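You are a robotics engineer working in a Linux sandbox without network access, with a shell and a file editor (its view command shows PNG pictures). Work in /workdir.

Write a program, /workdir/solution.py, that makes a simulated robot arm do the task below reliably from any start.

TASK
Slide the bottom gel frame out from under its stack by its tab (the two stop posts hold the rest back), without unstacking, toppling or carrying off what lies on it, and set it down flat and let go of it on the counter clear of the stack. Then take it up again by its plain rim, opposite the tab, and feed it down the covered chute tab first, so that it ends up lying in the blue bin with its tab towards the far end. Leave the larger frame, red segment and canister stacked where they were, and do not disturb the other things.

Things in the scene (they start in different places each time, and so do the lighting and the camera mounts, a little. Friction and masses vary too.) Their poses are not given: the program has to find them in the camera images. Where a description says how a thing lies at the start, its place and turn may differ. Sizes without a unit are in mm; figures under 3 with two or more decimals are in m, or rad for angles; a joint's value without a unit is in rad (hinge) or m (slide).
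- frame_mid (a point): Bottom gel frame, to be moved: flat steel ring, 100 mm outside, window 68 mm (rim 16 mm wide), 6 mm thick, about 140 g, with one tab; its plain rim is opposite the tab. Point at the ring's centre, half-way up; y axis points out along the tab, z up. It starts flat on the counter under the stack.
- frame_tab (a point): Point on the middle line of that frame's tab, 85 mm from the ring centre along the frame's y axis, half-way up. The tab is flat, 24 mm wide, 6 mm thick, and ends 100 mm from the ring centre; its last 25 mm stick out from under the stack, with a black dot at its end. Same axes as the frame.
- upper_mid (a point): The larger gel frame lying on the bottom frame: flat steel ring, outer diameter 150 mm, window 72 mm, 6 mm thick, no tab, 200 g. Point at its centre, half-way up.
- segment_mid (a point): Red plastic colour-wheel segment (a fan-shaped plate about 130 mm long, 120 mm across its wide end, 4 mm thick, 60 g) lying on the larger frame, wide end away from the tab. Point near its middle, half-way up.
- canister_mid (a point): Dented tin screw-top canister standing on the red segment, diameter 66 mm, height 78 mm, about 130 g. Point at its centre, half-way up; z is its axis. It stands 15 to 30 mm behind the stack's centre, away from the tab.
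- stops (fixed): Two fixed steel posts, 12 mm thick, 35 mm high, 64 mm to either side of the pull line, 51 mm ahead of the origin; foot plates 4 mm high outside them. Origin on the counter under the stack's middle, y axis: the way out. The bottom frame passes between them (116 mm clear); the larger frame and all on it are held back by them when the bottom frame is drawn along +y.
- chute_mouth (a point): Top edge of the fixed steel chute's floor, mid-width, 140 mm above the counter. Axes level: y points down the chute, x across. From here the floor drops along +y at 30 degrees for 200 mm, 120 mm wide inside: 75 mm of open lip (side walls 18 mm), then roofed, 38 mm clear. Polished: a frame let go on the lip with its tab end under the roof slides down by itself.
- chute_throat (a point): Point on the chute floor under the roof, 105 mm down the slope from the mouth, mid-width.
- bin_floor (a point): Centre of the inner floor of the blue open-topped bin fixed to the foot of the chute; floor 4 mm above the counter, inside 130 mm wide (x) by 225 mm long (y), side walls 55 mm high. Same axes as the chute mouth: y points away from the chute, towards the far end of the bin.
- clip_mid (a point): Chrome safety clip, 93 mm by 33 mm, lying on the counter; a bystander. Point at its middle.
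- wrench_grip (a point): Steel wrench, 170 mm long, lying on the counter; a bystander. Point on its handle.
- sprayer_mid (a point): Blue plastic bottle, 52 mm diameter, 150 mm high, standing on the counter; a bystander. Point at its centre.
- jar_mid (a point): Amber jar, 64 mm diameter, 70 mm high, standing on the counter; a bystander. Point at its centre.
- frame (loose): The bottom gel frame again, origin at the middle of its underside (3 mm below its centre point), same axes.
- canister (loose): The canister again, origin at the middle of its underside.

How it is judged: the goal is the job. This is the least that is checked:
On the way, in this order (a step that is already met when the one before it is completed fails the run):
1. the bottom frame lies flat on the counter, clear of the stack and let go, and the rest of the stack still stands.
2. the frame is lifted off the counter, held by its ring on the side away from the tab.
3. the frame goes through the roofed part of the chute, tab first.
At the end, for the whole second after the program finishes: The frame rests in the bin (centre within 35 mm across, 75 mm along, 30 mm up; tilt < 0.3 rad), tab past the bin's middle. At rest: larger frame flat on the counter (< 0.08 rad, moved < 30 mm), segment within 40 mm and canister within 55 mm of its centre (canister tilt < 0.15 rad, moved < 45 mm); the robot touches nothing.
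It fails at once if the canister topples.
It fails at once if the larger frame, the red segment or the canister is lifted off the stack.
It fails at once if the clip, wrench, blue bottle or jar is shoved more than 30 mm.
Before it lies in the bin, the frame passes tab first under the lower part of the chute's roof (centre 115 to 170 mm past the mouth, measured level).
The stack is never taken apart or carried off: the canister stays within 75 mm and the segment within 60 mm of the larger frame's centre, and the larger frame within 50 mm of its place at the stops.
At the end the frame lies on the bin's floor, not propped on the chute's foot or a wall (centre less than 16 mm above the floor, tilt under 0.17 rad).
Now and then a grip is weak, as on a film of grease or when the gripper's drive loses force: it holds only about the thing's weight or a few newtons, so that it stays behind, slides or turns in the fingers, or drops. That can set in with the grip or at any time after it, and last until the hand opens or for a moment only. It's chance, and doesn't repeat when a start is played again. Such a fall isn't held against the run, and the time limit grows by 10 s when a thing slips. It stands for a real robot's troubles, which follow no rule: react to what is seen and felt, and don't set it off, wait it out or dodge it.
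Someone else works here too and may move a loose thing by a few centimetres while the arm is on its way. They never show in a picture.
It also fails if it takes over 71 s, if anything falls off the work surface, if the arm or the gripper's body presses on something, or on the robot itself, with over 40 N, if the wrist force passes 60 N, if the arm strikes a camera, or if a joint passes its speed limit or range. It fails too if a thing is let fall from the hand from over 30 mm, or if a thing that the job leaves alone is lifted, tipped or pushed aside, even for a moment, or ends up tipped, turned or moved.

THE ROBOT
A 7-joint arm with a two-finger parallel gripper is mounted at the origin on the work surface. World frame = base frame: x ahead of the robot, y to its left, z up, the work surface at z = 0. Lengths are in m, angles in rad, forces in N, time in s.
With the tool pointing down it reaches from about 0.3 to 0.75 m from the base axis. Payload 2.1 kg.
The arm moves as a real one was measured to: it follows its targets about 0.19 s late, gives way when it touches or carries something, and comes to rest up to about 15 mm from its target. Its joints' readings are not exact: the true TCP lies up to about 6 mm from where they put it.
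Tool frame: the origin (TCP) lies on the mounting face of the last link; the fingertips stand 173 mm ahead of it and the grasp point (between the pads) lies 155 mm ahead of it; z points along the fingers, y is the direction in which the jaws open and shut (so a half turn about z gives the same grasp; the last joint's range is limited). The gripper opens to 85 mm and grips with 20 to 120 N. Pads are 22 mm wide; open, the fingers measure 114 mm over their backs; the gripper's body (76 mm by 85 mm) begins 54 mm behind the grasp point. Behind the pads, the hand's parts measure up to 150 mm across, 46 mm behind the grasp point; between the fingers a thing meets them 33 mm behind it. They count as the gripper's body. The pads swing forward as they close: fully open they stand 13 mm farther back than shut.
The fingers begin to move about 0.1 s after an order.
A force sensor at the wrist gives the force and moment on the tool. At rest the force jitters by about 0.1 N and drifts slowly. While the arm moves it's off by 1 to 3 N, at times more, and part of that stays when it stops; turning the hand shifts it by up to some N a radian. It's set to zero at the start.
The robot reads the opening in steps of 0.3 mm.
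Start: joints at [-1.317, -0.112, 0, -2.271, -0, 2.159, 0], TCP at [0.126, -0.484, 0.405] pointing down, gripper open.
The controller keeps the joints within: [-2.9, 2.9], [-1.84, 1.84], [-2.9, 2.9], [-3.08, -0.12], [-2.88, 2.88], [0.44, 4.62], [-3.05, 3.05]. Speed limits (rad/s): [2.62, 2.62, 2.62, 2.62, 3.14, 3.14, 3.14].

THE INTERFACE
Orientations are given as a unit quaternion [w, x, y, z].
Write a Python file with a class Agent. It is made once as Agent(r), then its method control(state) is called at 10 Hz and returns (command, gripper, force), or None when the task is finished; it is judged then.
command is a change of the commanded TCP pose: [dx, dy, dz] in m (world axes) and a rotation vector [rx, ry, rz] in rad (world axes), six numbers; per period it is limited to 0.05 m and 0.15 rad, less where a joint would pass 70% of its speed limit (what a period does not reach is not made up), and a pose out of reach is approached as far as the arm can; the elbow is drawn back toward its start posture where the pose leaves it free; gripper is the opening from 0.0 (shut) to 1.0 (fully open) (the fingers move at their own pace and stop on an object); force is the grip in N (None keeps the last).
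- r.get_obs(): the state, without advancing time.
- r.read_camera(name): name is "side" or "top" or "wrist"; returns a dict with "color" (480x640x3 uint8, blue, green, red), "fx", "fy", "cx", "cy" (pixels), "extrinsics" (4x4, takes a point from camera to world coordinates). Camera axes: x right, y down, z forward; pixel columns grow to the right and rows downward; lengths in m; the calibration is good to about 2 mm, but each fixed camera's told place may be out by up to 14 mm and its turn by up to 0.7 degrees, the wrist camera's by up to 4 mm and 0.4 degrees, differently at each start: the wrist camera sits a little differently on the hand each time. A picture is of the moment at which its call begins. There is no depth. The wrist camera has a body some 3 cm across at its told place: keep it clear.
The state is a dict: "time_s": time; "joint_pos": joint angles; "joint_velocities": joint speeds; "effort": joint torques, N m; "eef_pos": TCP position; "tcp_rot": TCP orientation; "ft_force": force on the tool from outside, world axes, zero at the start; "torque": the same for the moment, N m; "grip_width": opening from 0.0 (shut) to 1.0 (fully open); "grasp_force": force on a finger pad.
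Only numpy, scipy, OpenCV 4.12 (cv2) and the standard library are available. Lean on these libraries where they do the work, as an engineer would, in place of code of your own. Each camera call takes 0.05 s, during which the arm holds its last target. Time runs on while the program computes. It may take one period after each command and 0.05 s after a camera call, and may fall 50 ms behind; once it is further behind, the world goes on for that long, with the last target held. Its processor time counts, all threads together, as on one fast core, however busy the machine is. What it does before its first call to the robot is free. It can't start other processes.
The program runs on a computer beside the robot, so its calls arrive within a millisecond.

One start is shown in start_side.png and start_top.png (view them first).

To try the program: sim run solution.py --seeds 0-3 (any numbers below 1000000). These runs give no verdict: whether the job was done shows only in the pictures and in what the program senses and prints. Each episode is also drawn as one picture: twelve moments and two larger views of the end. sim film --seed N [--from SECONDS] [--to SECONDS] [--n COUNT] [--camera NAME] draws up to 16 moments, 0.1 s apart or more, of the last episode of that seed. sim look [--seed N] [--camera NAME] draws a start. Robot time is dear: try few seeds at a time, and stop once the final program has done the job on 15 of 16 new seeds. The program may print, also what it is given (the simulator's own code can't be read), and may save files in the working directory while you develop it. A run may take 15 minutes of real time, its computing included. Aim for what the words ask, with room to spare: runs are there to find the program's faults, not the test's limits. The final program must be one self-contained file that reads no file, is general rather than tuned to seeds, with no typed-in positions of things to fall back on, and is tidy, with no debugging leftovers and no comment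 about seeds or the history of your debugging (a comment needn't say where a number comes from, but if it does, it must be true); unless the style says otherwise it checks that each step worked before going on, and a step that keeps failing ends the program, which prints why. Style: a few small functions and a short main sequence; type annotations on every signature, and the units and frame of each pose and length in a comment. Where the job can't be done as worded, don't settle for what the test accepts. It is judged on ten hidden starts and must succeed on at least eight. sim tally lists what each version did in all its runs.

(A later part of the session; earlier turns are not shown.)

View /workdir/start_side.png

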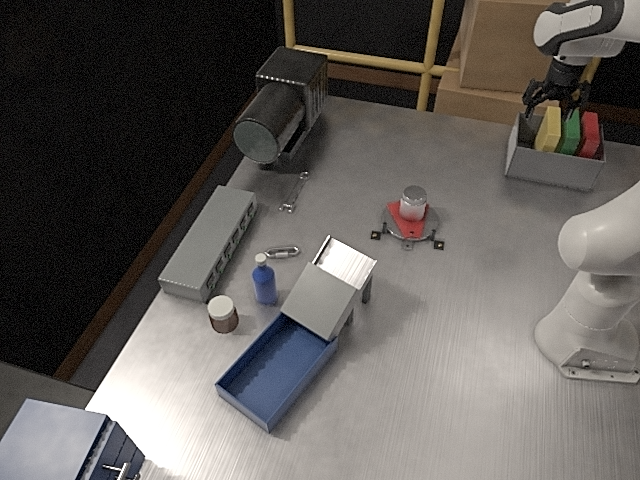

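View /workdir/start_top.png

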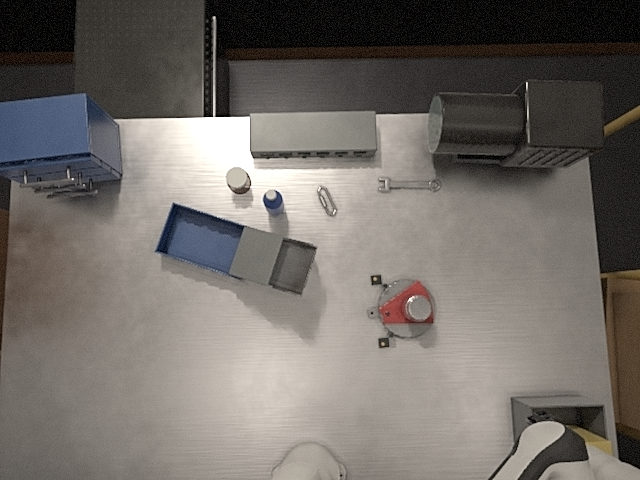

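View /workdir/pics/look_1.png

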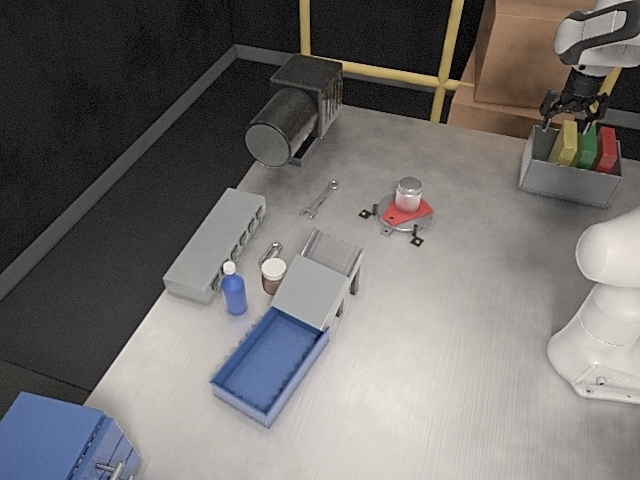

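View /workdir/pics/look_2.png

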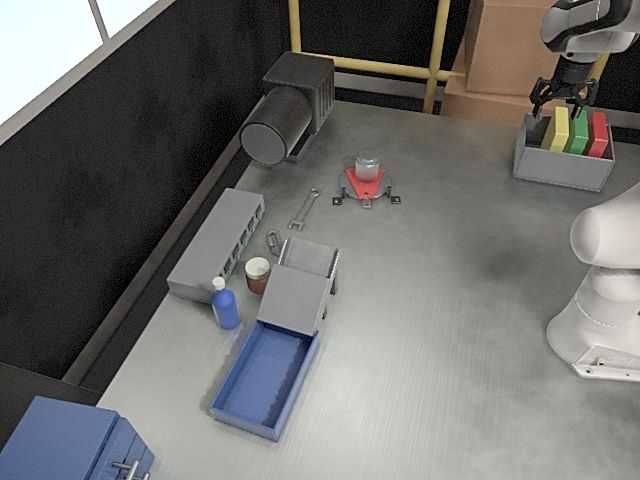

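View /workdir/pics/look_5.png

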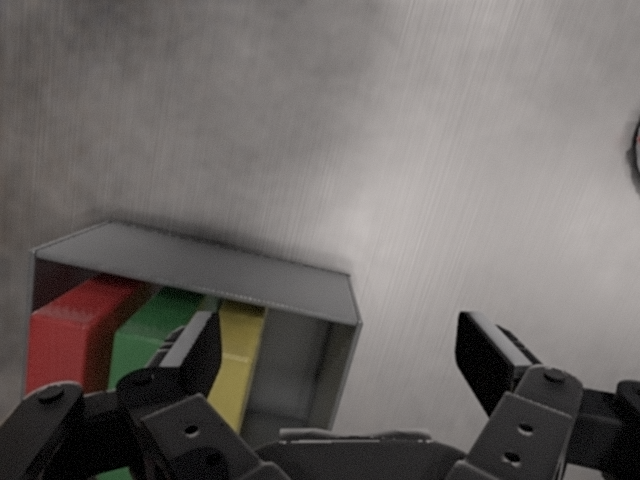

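```bash
cd /workdir; mkdir -p d; cat > probe0.py <<'E'
import pickle, time, numpy as np, os
class Agent:
    def __init__(s, r): s.r=r
    def control(s, st):
        d={n:s.r.read_camera(n) for n in ("top","side","wrist")}
        d['st']=st
        n=len([f for f in os.listdir('/workdir/d') if f.startswith('s_')])
        pickle.dump(d,open(f'/workdir/d/s_{time.time_ns()}.pkl','wb'))
        np.set_printoptions(precision=4,suppress=True)
        print(st)
        for k in ("top","side","wrist"): print(k,{a:b for a,b in d[k].items() if a!='color'})
        return None
E
sim run probe0.py --seeds 0-0; sim run probe0.py --seeds 1-11 | grep -v '^ ' | cut -c1-100 | head -30; ls d pics
```

```text
seed 0: ran (1.45 s)
  peaks (forces smoothed over 0.04 s; joint_speed as a share of its limit): {'wrist_N': 0.05, 'joint_speed': 0.0}
  printed:
    {'time_s': 0.0, 'joint_pos': array([-1.317 , -0.1126,  0.    , -2.2734, -0.    ,  2.1593,  0.    ]), 'joint_velocities': array([-0.0017, -0.0007, -0.0015,  0.0004,  0.0007,  0.0032,  0.0001]), 'effort': array([ -0.0042, -26.7198,  -0.109 ,  23.1506,   0.6652,   2.463 ,
             0.0306]), 'eef_pos': array([ 0.1254, -0.4833,  0.404 ]), 'tcp_rot': array([-0.0005,  0.7909, -0.6119, -0.0006]), 'ft_force': array([0., 0., 0.]), 'torque': array([-0.0025, -0.0016, -0.0038]), 'grasp_force': 0.0, 'grip_width': 1.000983606557377}
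    top {'fx': 471.23142615889475, 'fy': 471.23142615889475, 'cx': 313.9045014740376, 'cy': 241.99865264262112, 'extrinsics': array([[-0.013 , -0.9879,  0.1544,  0.4192],
           [-0.9999,  0.0127, -0.0032, -0.022 ],
           [ 0.0012, -0.1544, -0.988 ,  1.2363],
           [ 0.    ,  0.    ,  0.    ,  1.    ]])}
    side {'fx': 499.4736949624189, 'fy': 499.4736949624189, 'cx': 325.16651658812077, 'cy': 249.80229131643011, 'extrinsics': array([[-0.9464, -0.251 ,  0.203 ,  0.3579],
           [-0.3223,  0.6996, -0.6377,  0.7068],
           [ 0.0181, -0.669 , -0.743 ,  0.944 ],
           [ 0.    ,  0.    ,  0.    ,  1.    ]])}
    wrist {'fx': 389.12868860450845, 'fy': 389.12868860450845, 'cx': 319.77822796946583, 'cy': 244.97119743628448, 'extrinsics': array([[ 0.9679,  0.2427,  0.0654,  0.1028],
           [ 0.2514, -0.9343, -0.2527, -0.4203],
           [-0.0002,  0.261 , -0.9653,  0.3736],
           [ 0.    ,  0.    ,  0.    ,  1.    ]])}
1 run
seed 1: ran (1.45 s)
seed 2: ran (1.45 s)
seed 3: ran (1.45 s)
seed 4: ran (1.45 s)
seed 5: ran (1.45 s)
seed 6: ran (1.45 s)
seed 7: ran (1.45 s)
seed 8: ran (1.45 s)
seed 9: ran (1.45 s)
seed 10: ran (1.45 s)
seed 11: ran (1.45 s)
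11 run
d:
s_1799224180519371663.pkl
s_1799224186476685868.pkl
s_1799224186513874075.pkl
s_1799224186611982030.pkl
s_1799224187419202951.pkl
s_1799224192917652144.pkl
s_1799224193233835935.pkl
s_1799224193234555165.pkl
s_1799224194148505190.pkl
s_1799224198849257230.pkl
s_1799224199391783168.pkl
s_1799224199473782303.pkl

pics:
look_1.png
look_2.png
look_3.png
look_4.png
look_5.png
```

```bash
cd /workdir; cat > m.py <<'E'
import pickle,glob,cv2,numpy as np
ims=[pickle.load(open(f,'rb'))['top']['color'][100:420,100:540] for f in sorted(glob.glob('d/s_*'))]
cv2.imwrite('pics/m.png',np.vstack([np.hstack(ims[i:i+4]) for i in (0,4,8)]))
E
python3 m.py
```

View /workdir/pics/m.png

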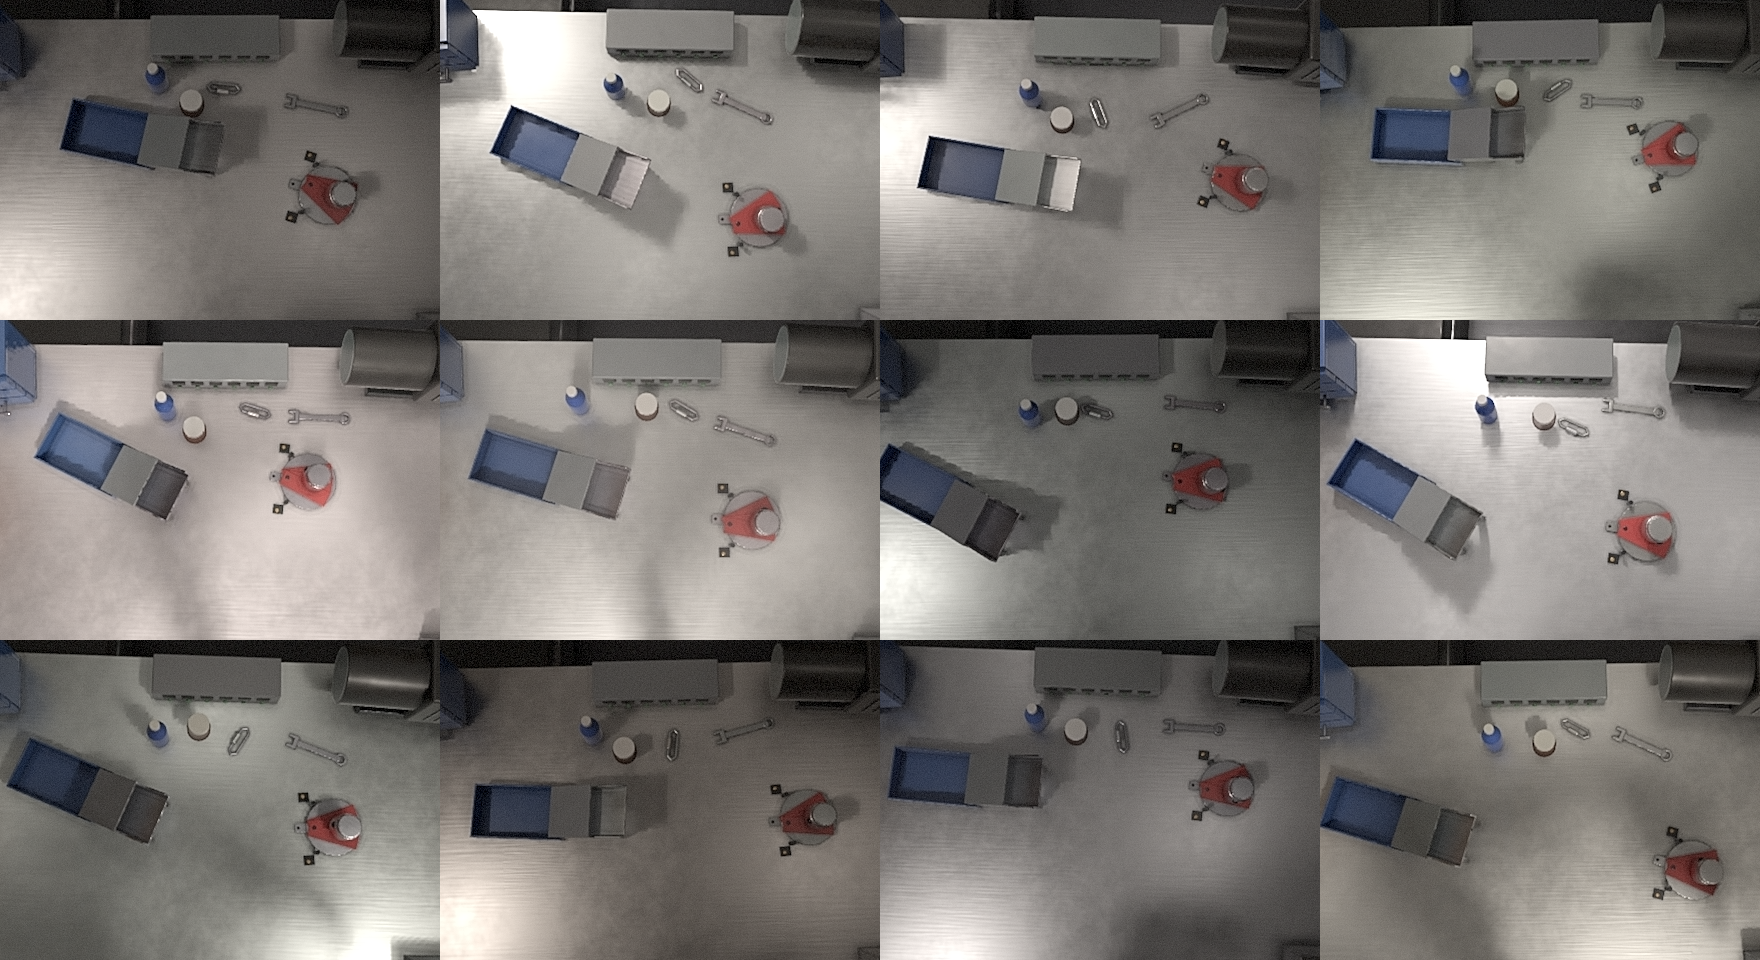

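```bash
cd /workdir; cat > coarse.py <<'E'
import cv2, numpy as np
def project(cam, P):
    T=cam['extrinsics']; q=(P-T[:3,3])@T[:3,:3]
    return np.stack([cam['fx']*q[...,0]/q[...,2]+cam['cx'],cam['fy']*q[...,1]/q[...,2]+cam['cy']],-1)
def ortho(cam,c,half,z,res):
    n=int(round(half/res)); a=np.arange(-n,n+1)*res
    X,Y=np.meshgrid(c[0]+a,c[1]+a)
    uv=project(cam,np.stack([X,Y,np.full_like(X,z)],-1)).astype(np.float32)
    return cv2.remap(cam['color'],uv,None,cv2.INTER_LINEAR)
def stack(cam):
    res=.002;c=np.array([.5,0]);o=ortho(cam,c,.5,.014,res); h=cv2.cvtColor(o,cv2.COLOR_BGR2HSV)
    m=(((h[...,0]<8)|(h[...,0]>172))&(h[...,1]>110)&(h[...,2]>50)).astype(np.uint8)
    m[:50]=0
    n,l,s,ce=cv2.connectedComponentsWithStats(cv2.morphologyEx(m,cv2.MORPH_CLOSE,np.ones((5,5))))
    k=1+np.argmax(s[1:,4]); return c-.5+ce[k]*res
def bin_(cam):
    res=.002;c=np.array([.5,0.]);o=ortho(cam,c,.6,.04,res); h=cv2.cvtColor(o,cv2.COLOR_BGR2HSV)
    m=((h[...,0]>100)&(h[...,0]<125)&(h[...,1]>70)).astype(np.uint8)
    m=cv2.morphologyEx(m,cv2.MORPH_OPEN,np.ones((3,3)))
    out=[]
    for ct in cv2.findContours(m,cv2.RETR_EXTERNAL,cv2.CHAIN_APPROX_SIMPLE)[0]:
        (x,y),(w,hh),a=cv2.minAreaRect(ct)
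        if w>hh: w,hh,a=hh,w,a+90
        out.append((abs(w*res-.136)+abs(hh*res-.22),c-.6+np.array([x,y])*res,w*res,hh*res,(a+90)%180-90))
    return min(out,key=lambda t:t[0])
if __name__=='__main__':
    import pickle,glob
    ims=[]
    for f in sorted(glob.glob('d/s_*')):
        d=pickle.load(open(f,'rb')); s=stack(d['top']);b=bin_(d['top']); print(s.round(3),b)
        ims.append(ortho(d['top'],s,.14,.006,.0007))
    cv2.imwrite('pics/m.png',np.vstack([np.hstack(ims[i:i+4]) for i in (0,4,8)]))
E
python3 coarse.py
```

View /workdir/pics/m.png

```text
[ 0.466 -0.306] (0.021276367187500006, array([0.63939996, 0.25679999]), 0.13558151245117187, 0.19914212036132814, -12.52880859375)
[ 0.399 -0.266] (0.02737437438964843, array([0.57281769, 0.30776685]), 0.13394989013671876, 0.19467573547363282, -20.67443084716797)
[ 0.523 -0.377] (0.027053894042968762, array([0.54061993, 0.32033997]), 0.13067335510253905, 0.1982727508544922, -8.130104064941406)
[ 0.571 -0.344] (0.0241112060546875, array([0.61990436, 0.32099377]), 0.13369195556640626, 0.19819683837890625, -3.4064407348632812)
[ 0.543 -0.238] (0.030771759033203144, array([0.62728851, 0.35267596]), 0.13147950744628906, 0.1937487335205078, -25.70995330810547)
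[ 0.457 -0.262] (0.04296369934082034, array([0.5926333 , 0.33887964]), 0.12857611083984374, 0.18446018981933593, -15.52410888671875)
[ 0.541 -0.29 ] (0.029339065551757804, array([0.54418146, 0.44961914]), 0.13346528625488283, 0.19319564819335938, -27.645977020263672)
[ 0.42 -0.28] (0.029514099121093762, array([0.54265875, 0.41224353]), 0.13260427856445312, 0.19388162231445313, -26.88693618774414)
[ 0.492 -0.339] (0.022862548828124996, array([0.60503442, 0.37658618]), 0.13592898559570313, 0.1972084655761719, -21.801406860351562)
[ 0.508 -0.378] (0.028751739501953116, array([0.55350226, 0.35854755]), 0.1309944305419922, 0.1962538299560547, -2.7263107299804688)
[ 0.574 -0.355] (0.03138729858398437, array([0.58325677, 0.40584961]), 0.1302441864013672, 0.19436851501464844, -3.8140792846679688)
[ 0.364 -0.377] (0.02825773620605468, array([0.51520746, 0.44722632]), 0.13516278076171875, 0.19257948303222658, -15.945396423339844)
```

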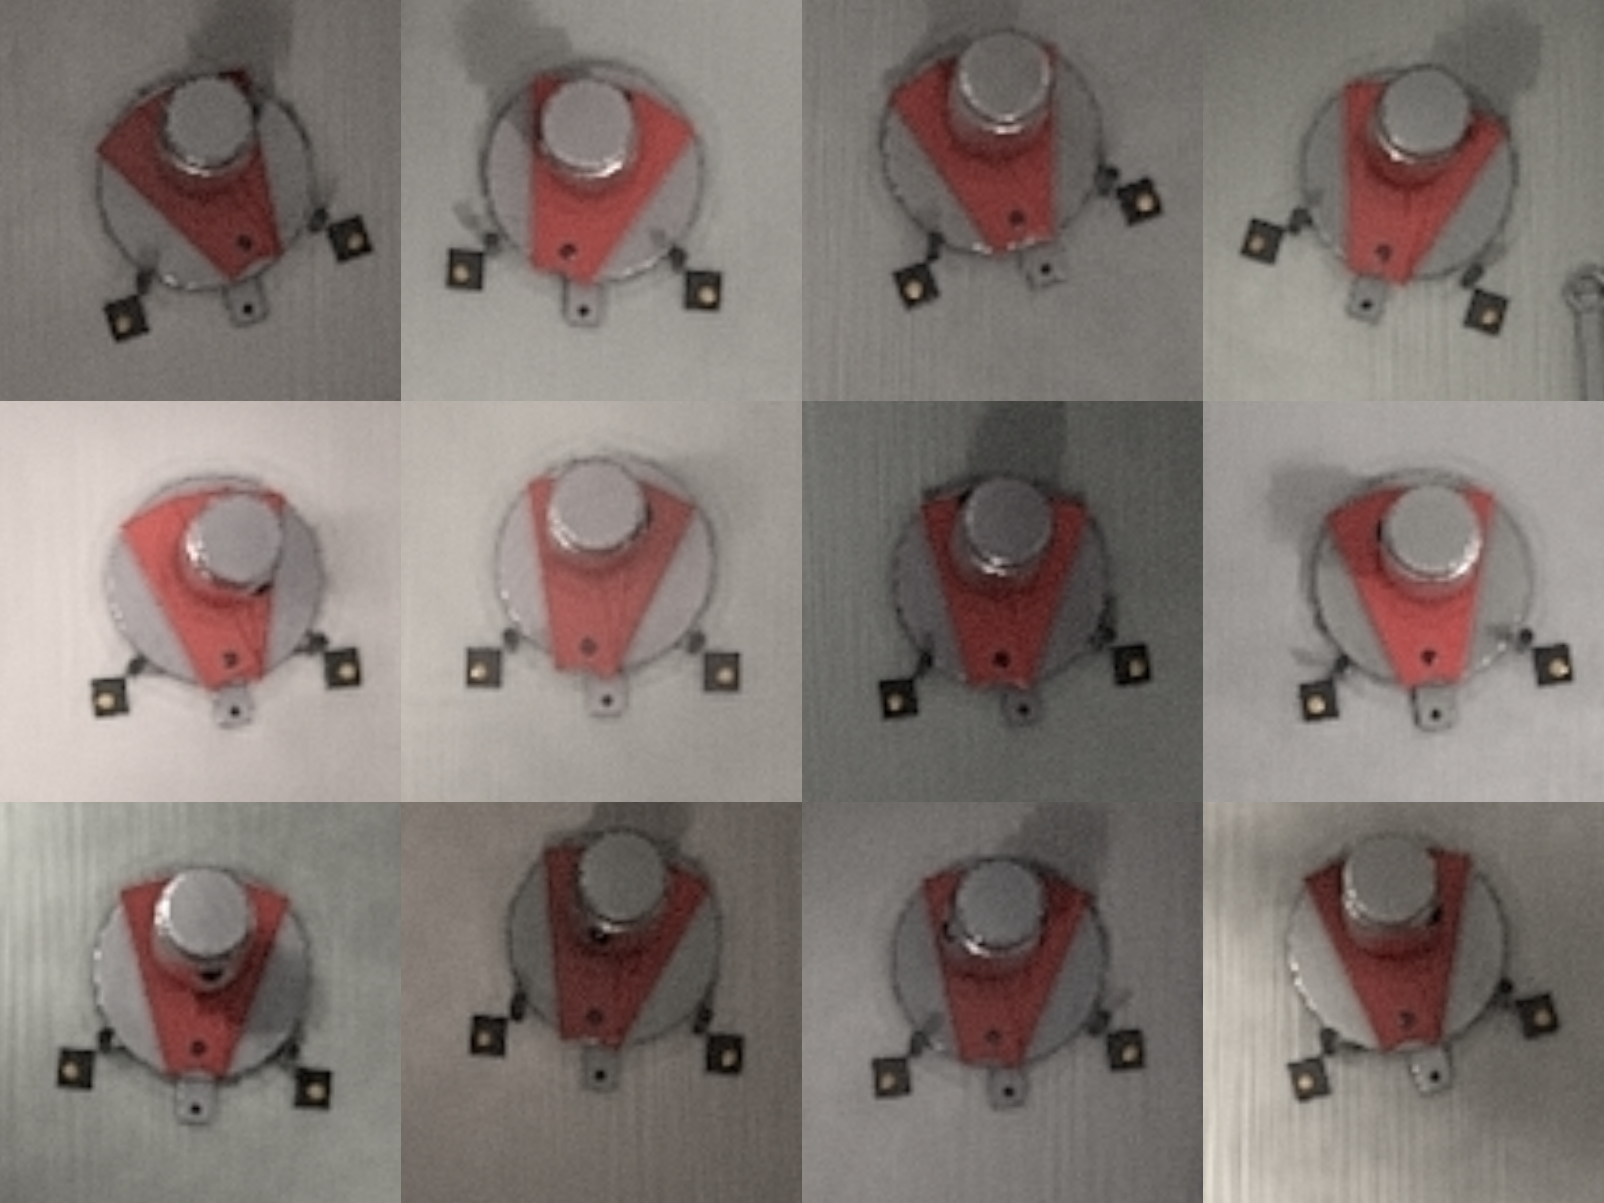

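```bash
cd /workdir; cat coarse.py | sed '/^if __name__/,$d' > probe1.py; cat >> probe1.py <<'E'
import pickle,time
from scipy.spatial.transform import Rotation as Rot
def down(yaw): return Rot.from_euler('z',yaw)*Rot.from_euler('x',np.pi)
class Agent:
    def __init__(s,r): s.r=r; s.g=s.main(); s.grip=1.0; s.log=[]; s.pics=[]
    def control(s,st):
        s.st=st; s.p=st['eef_pos']; s.R=Rot.from_quat(st['tcp_rot'],scalar_first=True)
        if not s.log: s.cp=s.p.copy(); s.cR=s.R
        s.log.append((st,s.cp.copy(),s.cR.as_quat()))
        c=next(s.g,None)
        if c is None:
            pickle.dump((s.log,s.pics),open(f'/workdir/d/p_{time.time_ns()}.pkl','wb')); return None
        return c,s.grip,40
    def to(s,p,R):
        c=np.r_[p-s.cp,(R*s.cR.inv()).as_rotvec()]; s.cp=np.array(p); s.cR=R; return c
    def move(s,p,R,T,w=10):
        p0,R0=s.cp,s.cR; rv=(R*R0.inv()).as_rotvec(); n=int(T*10)
        for i in range(1,n+1):
            u=(1-np.cos(np.pi*i/n))/2
            yield s.to(p0+(p-p0)*u,Rot.from_rotvec(rv*u)*R0)
        for i in range(w): yield np.zeros(6)
        print(round(s.st['time_s'],1),'err',((s.p-p)*1e3).round(1),((s.R*R.inv()).as_rotvec()).round(3),s.st['ft_force'].round(1),s.st['joint_pos'].round(2))
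    def snap(s,name): s.pics.append((name,s.r.read_camera('wrist'),s.r.read_camera('top'),s.r.read_camera('side'),s.st))
    def main(s):
        top=s.r.read_camera('top'); c=stack(top); _,b,_,_,a=bin_(top); a=np.radians(a)
        d=np.array([-np.sin(a),np.cos(a)]); m=b-d*.28
        s.snap('start')
        yield from s.move(np.r_[c+[0,.09],.36],down(np.pi/2),3.5); s.snap('st36')
        s.grip=.55
        yield from s.move(np.r_[c+[0,.09],.26],down(np.pi/2),1); s.snap('st26')
        yield from s.move(np.r_[c+[0,.09],.21],down(np.pi/2),1); s.snap('st21')
        s.grip=0
        yield from s.move(np.r_[c+[0,.09],.42],down(np.pi/2),1.5); s.snap('st42')
        s.grip=1
        yield from s.move(np.r_[m+d*.05,.42],down(a),2); s.snap('ch42')
        s.grip=.2
        R=down(a)*Rot.from_euler('x',-np.pi/6)
        yield from s.move(np.r_[m,.2]-R.apply([0,0,.173]),R,1.5); s.snap('chtilt')
E
sim run probe1.py --seeds 0-2
```

```text
seed 0: ran (18.9 s)
  peaks (forces smoothed over 0.04 s; joint_speed as a share of its limit): {'wrist_N': 0.84, 'joint_speed': 0.57}
  printed:
    4.7 err [-5.7  2.9 -0.7] [ 0.015  0.01  -0.016] [-0.6 -1.4 -0.1] [-0.58 -0.03  0.14 -2.3   0.02  2.25 -2.  ]
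    6.8 err [-1.4  0.2 -1.5] [ 0.02   0.014 -0.007] [-0.4 -1.5  0.1] [-0.51  0.17  0.08 -2.35 -0.    2.5  -2.  ]
    9.0 err [-2.3  0.6  0.4] [ 0.019  0.013 -0.008] [-0.6 -1.6  0.1] [-0.48  0.28  0.04 -2.35 -0.    2.61 -2.  ]
    11.7 err [-0.5 -0.2 -5.1] [-0.006 -0.006 -0.005] [-0.5 -1.4 -0.1] [-0.46 -0.09  0.03 -2.22 -0.    2.14 -2.  ]
    14.8 err [-4.7 -2.  -2.9] [ 0.008 -0.015  0.009] [-0.9 -0.3  0. ] [-0.09  0.12  0.15 -1.96 -0.01  2.09  0.27]
    17.4 err [-4.4 -2.3 -1.7] [ 0.019 -0.008  0.008] [-0.9 -0.4 -0.3] [ 0.18  0.28 -0.02 -1.89 -0.5   1.93  0.61]
seed 1: ran (18.9 s)
  peaks (forces smoothed over 0.04 s; joint_speed as a share of its limit): {'wrist_N': 0.84, 'joint_speed': 0.55}
  printed:
    4.7 err [-4.3  1.8 -2.9] [-0.006 -0.008 -0.011] [-0.4  0.8 -0.3] [-0.59  0.29  0.19 -1.89 -0.07  2.18 -1.93]
    6.8 err [-1.3  0.3 -2.5] [ 0.005  0.021 -0.008] [-0.5  1.1  0. ] [-0.5   0.45  0.09 -1.92 -0.06  2.34 -1.94]
    9.0 err [-2.3  0.8 -0.1] [ 0.006  0.019 -0.007] [-0.5  1.   0.2] [-0.46  0.53  0.05 -1.93 -0.04  2.44 -1.96]
    11.7 err [-0.3 -0.1 -5.2] [-0.011 -0.004 -0.01 ] [-0.4  1.  -0.1] [-0.45  0.24  0.03 -1.79 -0.02  2.04 -1.97]
    14.8 err [-5.7 -3.  -1.6] [0.005 0.003 0.01 ] [ 0.2  0.7 -0.1] [ 0.06  0.19  0.09 -1.86 -0.01  2.04  0.2 ]
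    17.4 err [-4.2 -3.  -1.5] [ 0.021 -0.006  0.008] [0.2 1.  0. ] [ 0.32  0.33 -0.07 -1.82 -0.49  1.95  0.54]
seed 2: ran (18.9 s)
  peaks (forces smoothed over 0.04 s; joint_speed as a share of its limit): {'wrist_N': 0.85, 'joint_speed': 0.59}
  printed:
    4.7 err [-4.5  2.6 -2.4] [ 0.001 -0.007 -0.013] [-0.3  0.1  0.4] [-0.67  0.21  0.17 -2.   -0.04  2.21 -2.03]
    6.8 err [-1.2  0.7 -2.1] [ 0.013  0.017 -0.011] [-0.1  0.1  0.1] [-0.58  0.37  0.08 -2.04 -0.04  2.39 -2.04]
    9.0 err [-2.1  1.1  0. ] [ 0.007  0.019 -0.007] [-0.2  0.1 -0. ] [-0.55  0.46  0.05 -2.05 -0.04  2.49 -2.04]
    11.7 err [-0.3  0.  -5.2] [-0.012 -0.002 -0.009] [-0.3 -0.1  0. ] [-0.53  0.16  0.03 -1.91 -0.02  2.08 -2.05]
    14.8 err [ 0.2 -2.3 -1.6] [-0.008  0.015  0.012] [-0.   0.2 -0.1] [-0.05 -0.08  0.22 -2.19  0.01  2.1   0.3 ]
    17.4 err [-4.2 -2.8 -2. ] [ 0.023 -0.005  0.007] [-0.   0.2 -0.3] [ 0.19  0.09  0.12 -2.15 -0.5   1.96  0.7 ]
seed 0 drawn, picture: /workdir/pics/film_15_0.png
seed 1 drawn, picture: /workdir/pics/film_15_1.png
seed 2 drawn, picture: /workdir/pics/film_15_2.png
3 run
```

```bash
cd /workdir; cat > m.py <<'E'
import pickle,glob,cv2,numpy as np
for k,f in enumerate(sorted(glob.glob('d/p_*'))):
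    log,pics=pickle.load(open(f,'rb'))
    ims=[p[1]['color'] for p in pics[1:]]
    cv2.imwrite(f'pics/m{k}.png',np.vstack([np.hstack(ims[i:i+3]) for i in (0,3)]))
from scipy.spatial.transform import Rotation as Rot
np.set_printoptions(precision=4,suppress=True,linewidth=150)
for p in pics:
    st=p[4];R=Rot.from_quat(st['tcp_rot'],scalar_first=True);T=p[1]['extrinsics']
    print(p[0],R.inv().apply(T[:3,3]-st['eef_pos']),(R.inv()*Rot.from_matrix(T[:3,:3])).as_euler('xyz',degrees=True),st['grip_width'],st['torque'])
for st,cp,q in log[30:90]:
    print(round(st['time_s'],2),cp,(st['eef_pos']-cp)*1e3,(Rot.from_quat(st['tcp_rot'],scalar_first=True)*Rot.from_quat(q).inv()).as_rotvec(),st['ft_force'],round(st['grip_width'],3))
E
python3 m.py
```

View /workdir/pics/m0.png

View /workdir/pics/m1.png

View /workdir/pics/m2.png

```text
start [-0.0666  0.006   0.0305] [-15.2181  -0.0098 -90.0151] 1.000983606557377 [ 0.0009  0.0049 -0.0027]
st36 [-0.0666  0.006   0.0305] [-15.2199  -0.0104 -90.018 ] 1.000983606557377 [-0.0735  0.0943  0.0036]
st26 [-0.0666  0.006   0.0305] [-15.2178  -0.0124 -90.0187] 0.5498360655737704 [-0.0925  0.0495  0.0115]
st21 [-0.0666  0.006   0.0305] [-15.2193  -0.0081 -90.0173] 0.5498360655737704 [-0.0869  0.0471 -0.0013]
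st42 [-0.0666  0.006   0.0305] [-15.2183  -0.0118 -90.0182] 0.0 [-0.0553  0.0822 -0.0003]
ch42 [-0.0666  0.006   0.0305] [-15.2206  -0.0094 -90.0183] 1.000983606557377 [0.0233 0.0234 0.0023]
chtilt [-0.0666  0.006   0.0305] [-15.2192  -0.0108 -90.0166] 0.20090163934426228 [ 0.6437 -0.044  -0.0093]
3.2 [ 0.5032 -0.2965  0.3622] [-24.3618  -3.2341   1.6367] [ 0.0117 -0.0019 -0.1524] [-0.7658 -0.3311  0.4174] 1.001
3.3 [ 0.5102 -0.293   0.3614] [-21.6635  -2.3891   1.0004] [ 0.011  -0.0037 -0.1331] [ 0.2638 -0.9817  0.2248] 1.001
3.4 [ 0.5157 -0.2903  0.3608] [-18.7905  -1.5067   0.3627] [ 0.0105 -0.0055 -0.1129] [-0.156   0.152   0.3542] 1.001
3.5 [ 0.5197 -0.2883  0.3604] [-15.6955  -0.451   -0.293 ] [ 0.0102 -0.0073 -0.0917] [-0.3126  0.5893  0.3232] 1.001
3.6 [ 0.5221 -0.2871  0.3601] [-12.3592   0.8486  -0.9026] [ 0.0101 -0.0091 -0.0698] [-0.3628  0.1376  0.329 ] 1.001
3.7 [ 0.5229 -0.2867  0.36  ] [-8.8482  2.3807 -1.4709] [ 0.0104 -0.0107 -0.0473] [ 0.0124 -0.4389  0.2464] 1.001
3.8 [ 0.5229 -0.2867  0.36  ] [-6.0352  3.634  -1.9168] [ 0.011  -0.0119 -0.0301] [0.0054 0.7428 0.6158] 1.001
3.9 [ 0.5229 -0.2867  0.36  ] [-4.7783  3.9364 -2.1458] [ 0.0106 -0.0122 -0.0218] [-0.3245  0.431   0.1816] 1.001
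4.0 [ 0.5229 -0.2867  0.36  ] [-4.562   3.5549 -2.1416] [ 0.0093 -0.012  -0.0184] [-0.0934  0.5183  0.0383] 1.001
4.1 [ 0.5229 -0.2867  0.36  ] [-4.6659  3.0538 -2.1027] [ 0.0079 -0.0114 -0.0168] [-0.2367 -0.0463  0.0277] 1.001
4.2 [ 0.5229 -0.2867  0.36  ] [-4.7188  2.7369 -2.1296] [ 0.0065 -0.0108 -0.0159] [-0.4433  0.1252  0.1914] 1.001
4.3 [ 0.5229 -0.2867  0.36  ] [-4.6845  2.6598 -2.1866] [ 0.0053 -0.0101 -0.0152] [-0.1604  0.1441  0.0592] 1.001
4.4 [ 0.5229 -0.2867  0.36  ] [-4.6164  2.6688 -2.2616] [ 0.0041 -0.0093 -0.0146] [-0.3312  0.1694 -0.0611] 1.001
4.5 [ 0.5229 -0.2867  0.36  ] [-4.5301  2.704  -2.3232] [ 0.003  -0.0087 -0.014 ] [-0.3463  0.4789  0.3192] 1.001
4.6 [ 0.5229 -0.2867  0.36  ] [-4.4879  2.6993 -2.3846] [ 0.0019 -0.008  -0.0135] [-0.1979  0.2538  0.2564] 1.001
4.7 [ 0.5229 -0.2867  0.36  ] [-4.4632  2.6326 -2.4205] [ 0.0008 -0.0074 -0.0132] [-0.2835  0.0916  0.3803] 1.001
4.95 [ 0.5229 -0.2867  0.3576] [-4.3722  2.6314 -0.0536] [-0.001  -0.0063 -0.0124] [-0.228   0.2986  0.0171] 1.001
5.05 [ 0.5229 -0.2867  0.3505] [-4.3833  2.5844  6.7957] [-0.0013 -0.0057 -0.0123] [-0.4045  0.2504  0.243 ] 0.856
5.15 [ 0.5229 -0.2867  0.3394] [-4.3711  2.4562 15.9572] [-0.0001 -0.0027 -0.0123] [-0.6853 -0.3099  0.2704] 0.691
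5.25 [ 0.5229 -0.2867  0.3255] [-4.2215  2.3082 24.6765] [ 0.0041  0.0048 -0.0124] [0.115  0.6591 0.7368] 0.553
5.35 [ 0.5229 -0.2867  0.31  ] [-3.4575  1.8536 30.8396] [ 0.008   0.0095 -0.0125] [-0.1234  0.4011 -0.0247] 0.55
5.45 [ 0.5229 -0.2867  0.2945] [-2.7033  1.4247 32.7627] [ 0.0109  0.0105 -0.0127] [-0.714  -0.2952  0.3308] 0.55
5.55 [ 0.5229 -0.2867  0.2806] [-2.3476  1.1598 30.3692] [ 0.0141  0.0111 -0.013 ] [-1.3101  0.6273  0.2689] 0.55
5.65 [ 0.5229 -0.2867  0.2695] [-2.2297  1.0193 24.7554] [ 0.0172  0.0119 -0.0136] [-0.7178  0.6921 -0.8041] 0.55
5.75 [ 0.5229 -0.2867  0.2624] [-2.1195  0.9368 17.0148] [ 0.0197  0.0126 -0.014 ] [ 0.4429 -0.2338 -0.4552] 0.55
5.85 [ 0.5229 -0.2867  0.26  ] [-1.9438  0.8446  7.9866] [ 0.0214  0.0134 -0.0144] [-0.7833 -0.5952 -0.45  ] 0.55
5.95 [ 0.5229 -0.2867  0.26  ] [-1.6307  0.7093  0.9092] [ 0.022   0.0142 -0.0145] [-0.6436  0.027  -1.0244] 0.55
6.05 [ 0.5229 -0.2867  0.26  ] [-1.4649  0.6395 -1.7848] [ 0.0214  0.0147 -0.0144] [-0.6758  0.3024 -0.1293] 0.55
6.15 [ 0.5229 -0.2867  0.26  ] [-1.3164  0.6556 -1.8658] [ 0.0199  0.0143 -0.0142] [-0.3245  0.4138 -0.2142] 0.55
6.25 [ 0.5229 -0.2867  0.26  ] [-1.2203  0.7312 -1.8892] [ 0.0188  0.0144 -0.0139] [-0.2865 -0.004   0.0489] 0.55
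6.35 [ 0.5229 -0.2867  0.26  ] [-1.1641  0.7552 -1.9046] [ 0.0177  0.0147 -0.0135] [-0.2401  0.4626  0.0463] 0.55
6.45 [ 0.5229 -0.2867  0.26  ] [-1.1653  0.7343 -1.9501] [ 0.0167  0.0152 -0.0131] [-0.1272  0.1129  0.1737] 0.55
6.55 [ 0.5229 -0.2867  0.26  ] [-1.1808  0.7207 -2.0102] [ 0.0158  0.0157 -0.0126] [-0.112   0.1311 -0.0744] 0.55
6.65 [ 0.5229 -0.2867  0.26  ] [-1.1786  0.6895 -2.0403] [ 0.0149  0.0161 -0.0122] [-0.3969 -0.0057 -0.2581] 0.55
6.75 [ 0.5229 -0.2867  0.26  ] [-1.1803  0.6936 -2.0793] [ 0.0141  0.0166 -0.0117] [-0.0963  0.2352 -0.0713] 0.55
6.85 [ 0.5229 -0.2867  0.26  ] [-1.1987  0.6639 -2.1368] [ 0.0133  0.0171 -0.0113] [-0.1343  0.0618  0.1214] 0.55
7.1 [ 0.5229 -0.2867  0.2588] [-1.1508  0.7195 -0.9588] [ 0.0119  0.0177 -0.0106] [-0.3262  0.2026  0.0304] 0.55
7.2 [ 0.5229 -0.2867  0.2552] [-1.1409  0.6817  2.5908] [ 0.0114  0.0178 -0.0104] [-0.2169  0.0703  0.0837] 0.55
7.3 [ 0.5229 -0.2867  0.2497] [-1.1164  0.5772  8.0748] [ 0.0104  0.0174 -0.0102] [-0.2136  0.1619  0.4121] 0.55
7.4 [ 0.5229 -0.2867  0.2427] [-1.1502  0.524  13.7085] [ 0.0092  0.0163 -0.0101] [-0.402   0.198   0.2879] 0.55
7.5 [ 0.5229 -0.2867  0.235 ] [-1.3366  0.7036 17.305 ] [ 0.0086  0.0156 -0.01  ] [0.1153 0.2099 0.2637] 0.55
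7.6 [ 0.5229 -0.2867  0.2273] [-1.592   0.8964 18.3151] [ 0.0088  0.0155 -0.0099] [ 0.1644 -0.1942  0.9636] 0.55
7.7 [ 0.5229 -0.2867  0.2203] [-1.7902  1.0204 17.0041] [ 0.0094  0.0159 -0.0099] [-0.3425  0.4943 -0.2216] 0.55
7.8 [ 0.5229 -0.2867  0.2148] [-1.8443  1.0636 14.0375] [ 0.0103  0.0165 -0.0098] [-0.8172  0.0775  0.5408] 0.55
7.9 [ 0.5229 -0.2867  0.2112] [-1.9212  1.0663  9.9294] [ 0.0109  0.017  -0.0098] [-1.3545 -0.7074  0.0134] 0.55
8.0 [ 0.5229 -0.2867  0.21  ] [-2.0787  1.0795  5.1627] [ 0.0113  0.0176 -0.0097] [-0.3928  0.2235  0.3855] 0.55
8.1 [ 0.5229 -0.2867  0.21  ] [-2.1946  1.1322  1.4585] [ 0.0113  0.0181 -0.0094] [0.1518 0.0952 0.6206] 0.55
8.2 [ 0.5229 -0.2867  0.21  ] [-2.24    1.1496  0.0822] [ 0.0109  0.0184 -0.0092] [-0.2701  0.0778 -0.0453] 0.55
8.3 [ 0.5229 -0.2867  0.21  ] [-2.1792  1.1438  0.0633] [ 0.0102  0.0182 -0.0088] [-0.3874  0.2698 -0.0259] 0.55
8.4 [ 0.5229 -0.2867  0.21  ] [-2.1359  1.1396  0.0836] [ 0.0096  0.0182 -0.0085] [-0.2192  0.1992  0.0207] 0.55
8.5 [ 0.5229 -0.2867  0.21  ] [-2.1255  1.1272  0.0865] [ 0.0091  0.0183 -0.0083] [-0.1822  0.0683 -0.02  ] 0.55
8.6 [ 0.5229 -0.2867  0.21  ] [-2.1153  1.1508  0.0785] [ 0.0086  0.0185 -0.0079] [-0.207   0.0999 -0.1124] 0.55
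8.7 [ 0.5229 -0.2867  0.21  ] [-2.1279  1.1392  0.0475] [ 0.0082  0.0188 -0.0077] [-0.2052  0.0686  0.0071] 0.55
8.8 [ 0.5229 -0.2867  0.21  ] [-2.1331  1.1229  0.0374] [ 0.0077  0.019  -0.0074] [-0.2949  0.0952  0.0005] 0.55
8.9 [ 0.5229 -0.2867  0.21  ] [-2.1351  1.1257  0.0269] [ 0.0075  0.0192 -0.0072] [-0.201   0.1814 -0.1066] 0.55
9.0 [ 0.5229 -0.2867  0.21  ] [-2.1238  1.1407  0.0312] [ 0.0074  0.0192 -0.0072] [-0.2445  0.1382 -0.0207] 0.55
9.25 [ 0.5229 -0.2867  0.2123] [-2.1146  1.1571 -2.2944] [ 0.0073  0.0193 -0.007 ] [-0.1862  0.1063 -0.0311] 0.55
9.35 [ 0.5229 -0.2867  0.2191] [-2.1246  1.1641 -9.0787] [ 0.0074  0.0193 -0.0071] [-0.1405  0.162  -0.0815] 0.395
9.45 [ 0.5229 -0.2867  0.2301] [ -1.852    1.0091 -19.6149] [ 0.0071  0.0183 -0.007 ] [-0.1399  0.2831 -0.4831] 0.219
9.55 [ 0.5229 -0.2867  0.2447] [ -0.9204   0.423  -30.9739] [ 0.0042  0.0129 -0.007 ] [ 0.3558  0.0852 -1.468 ] 0.042
```

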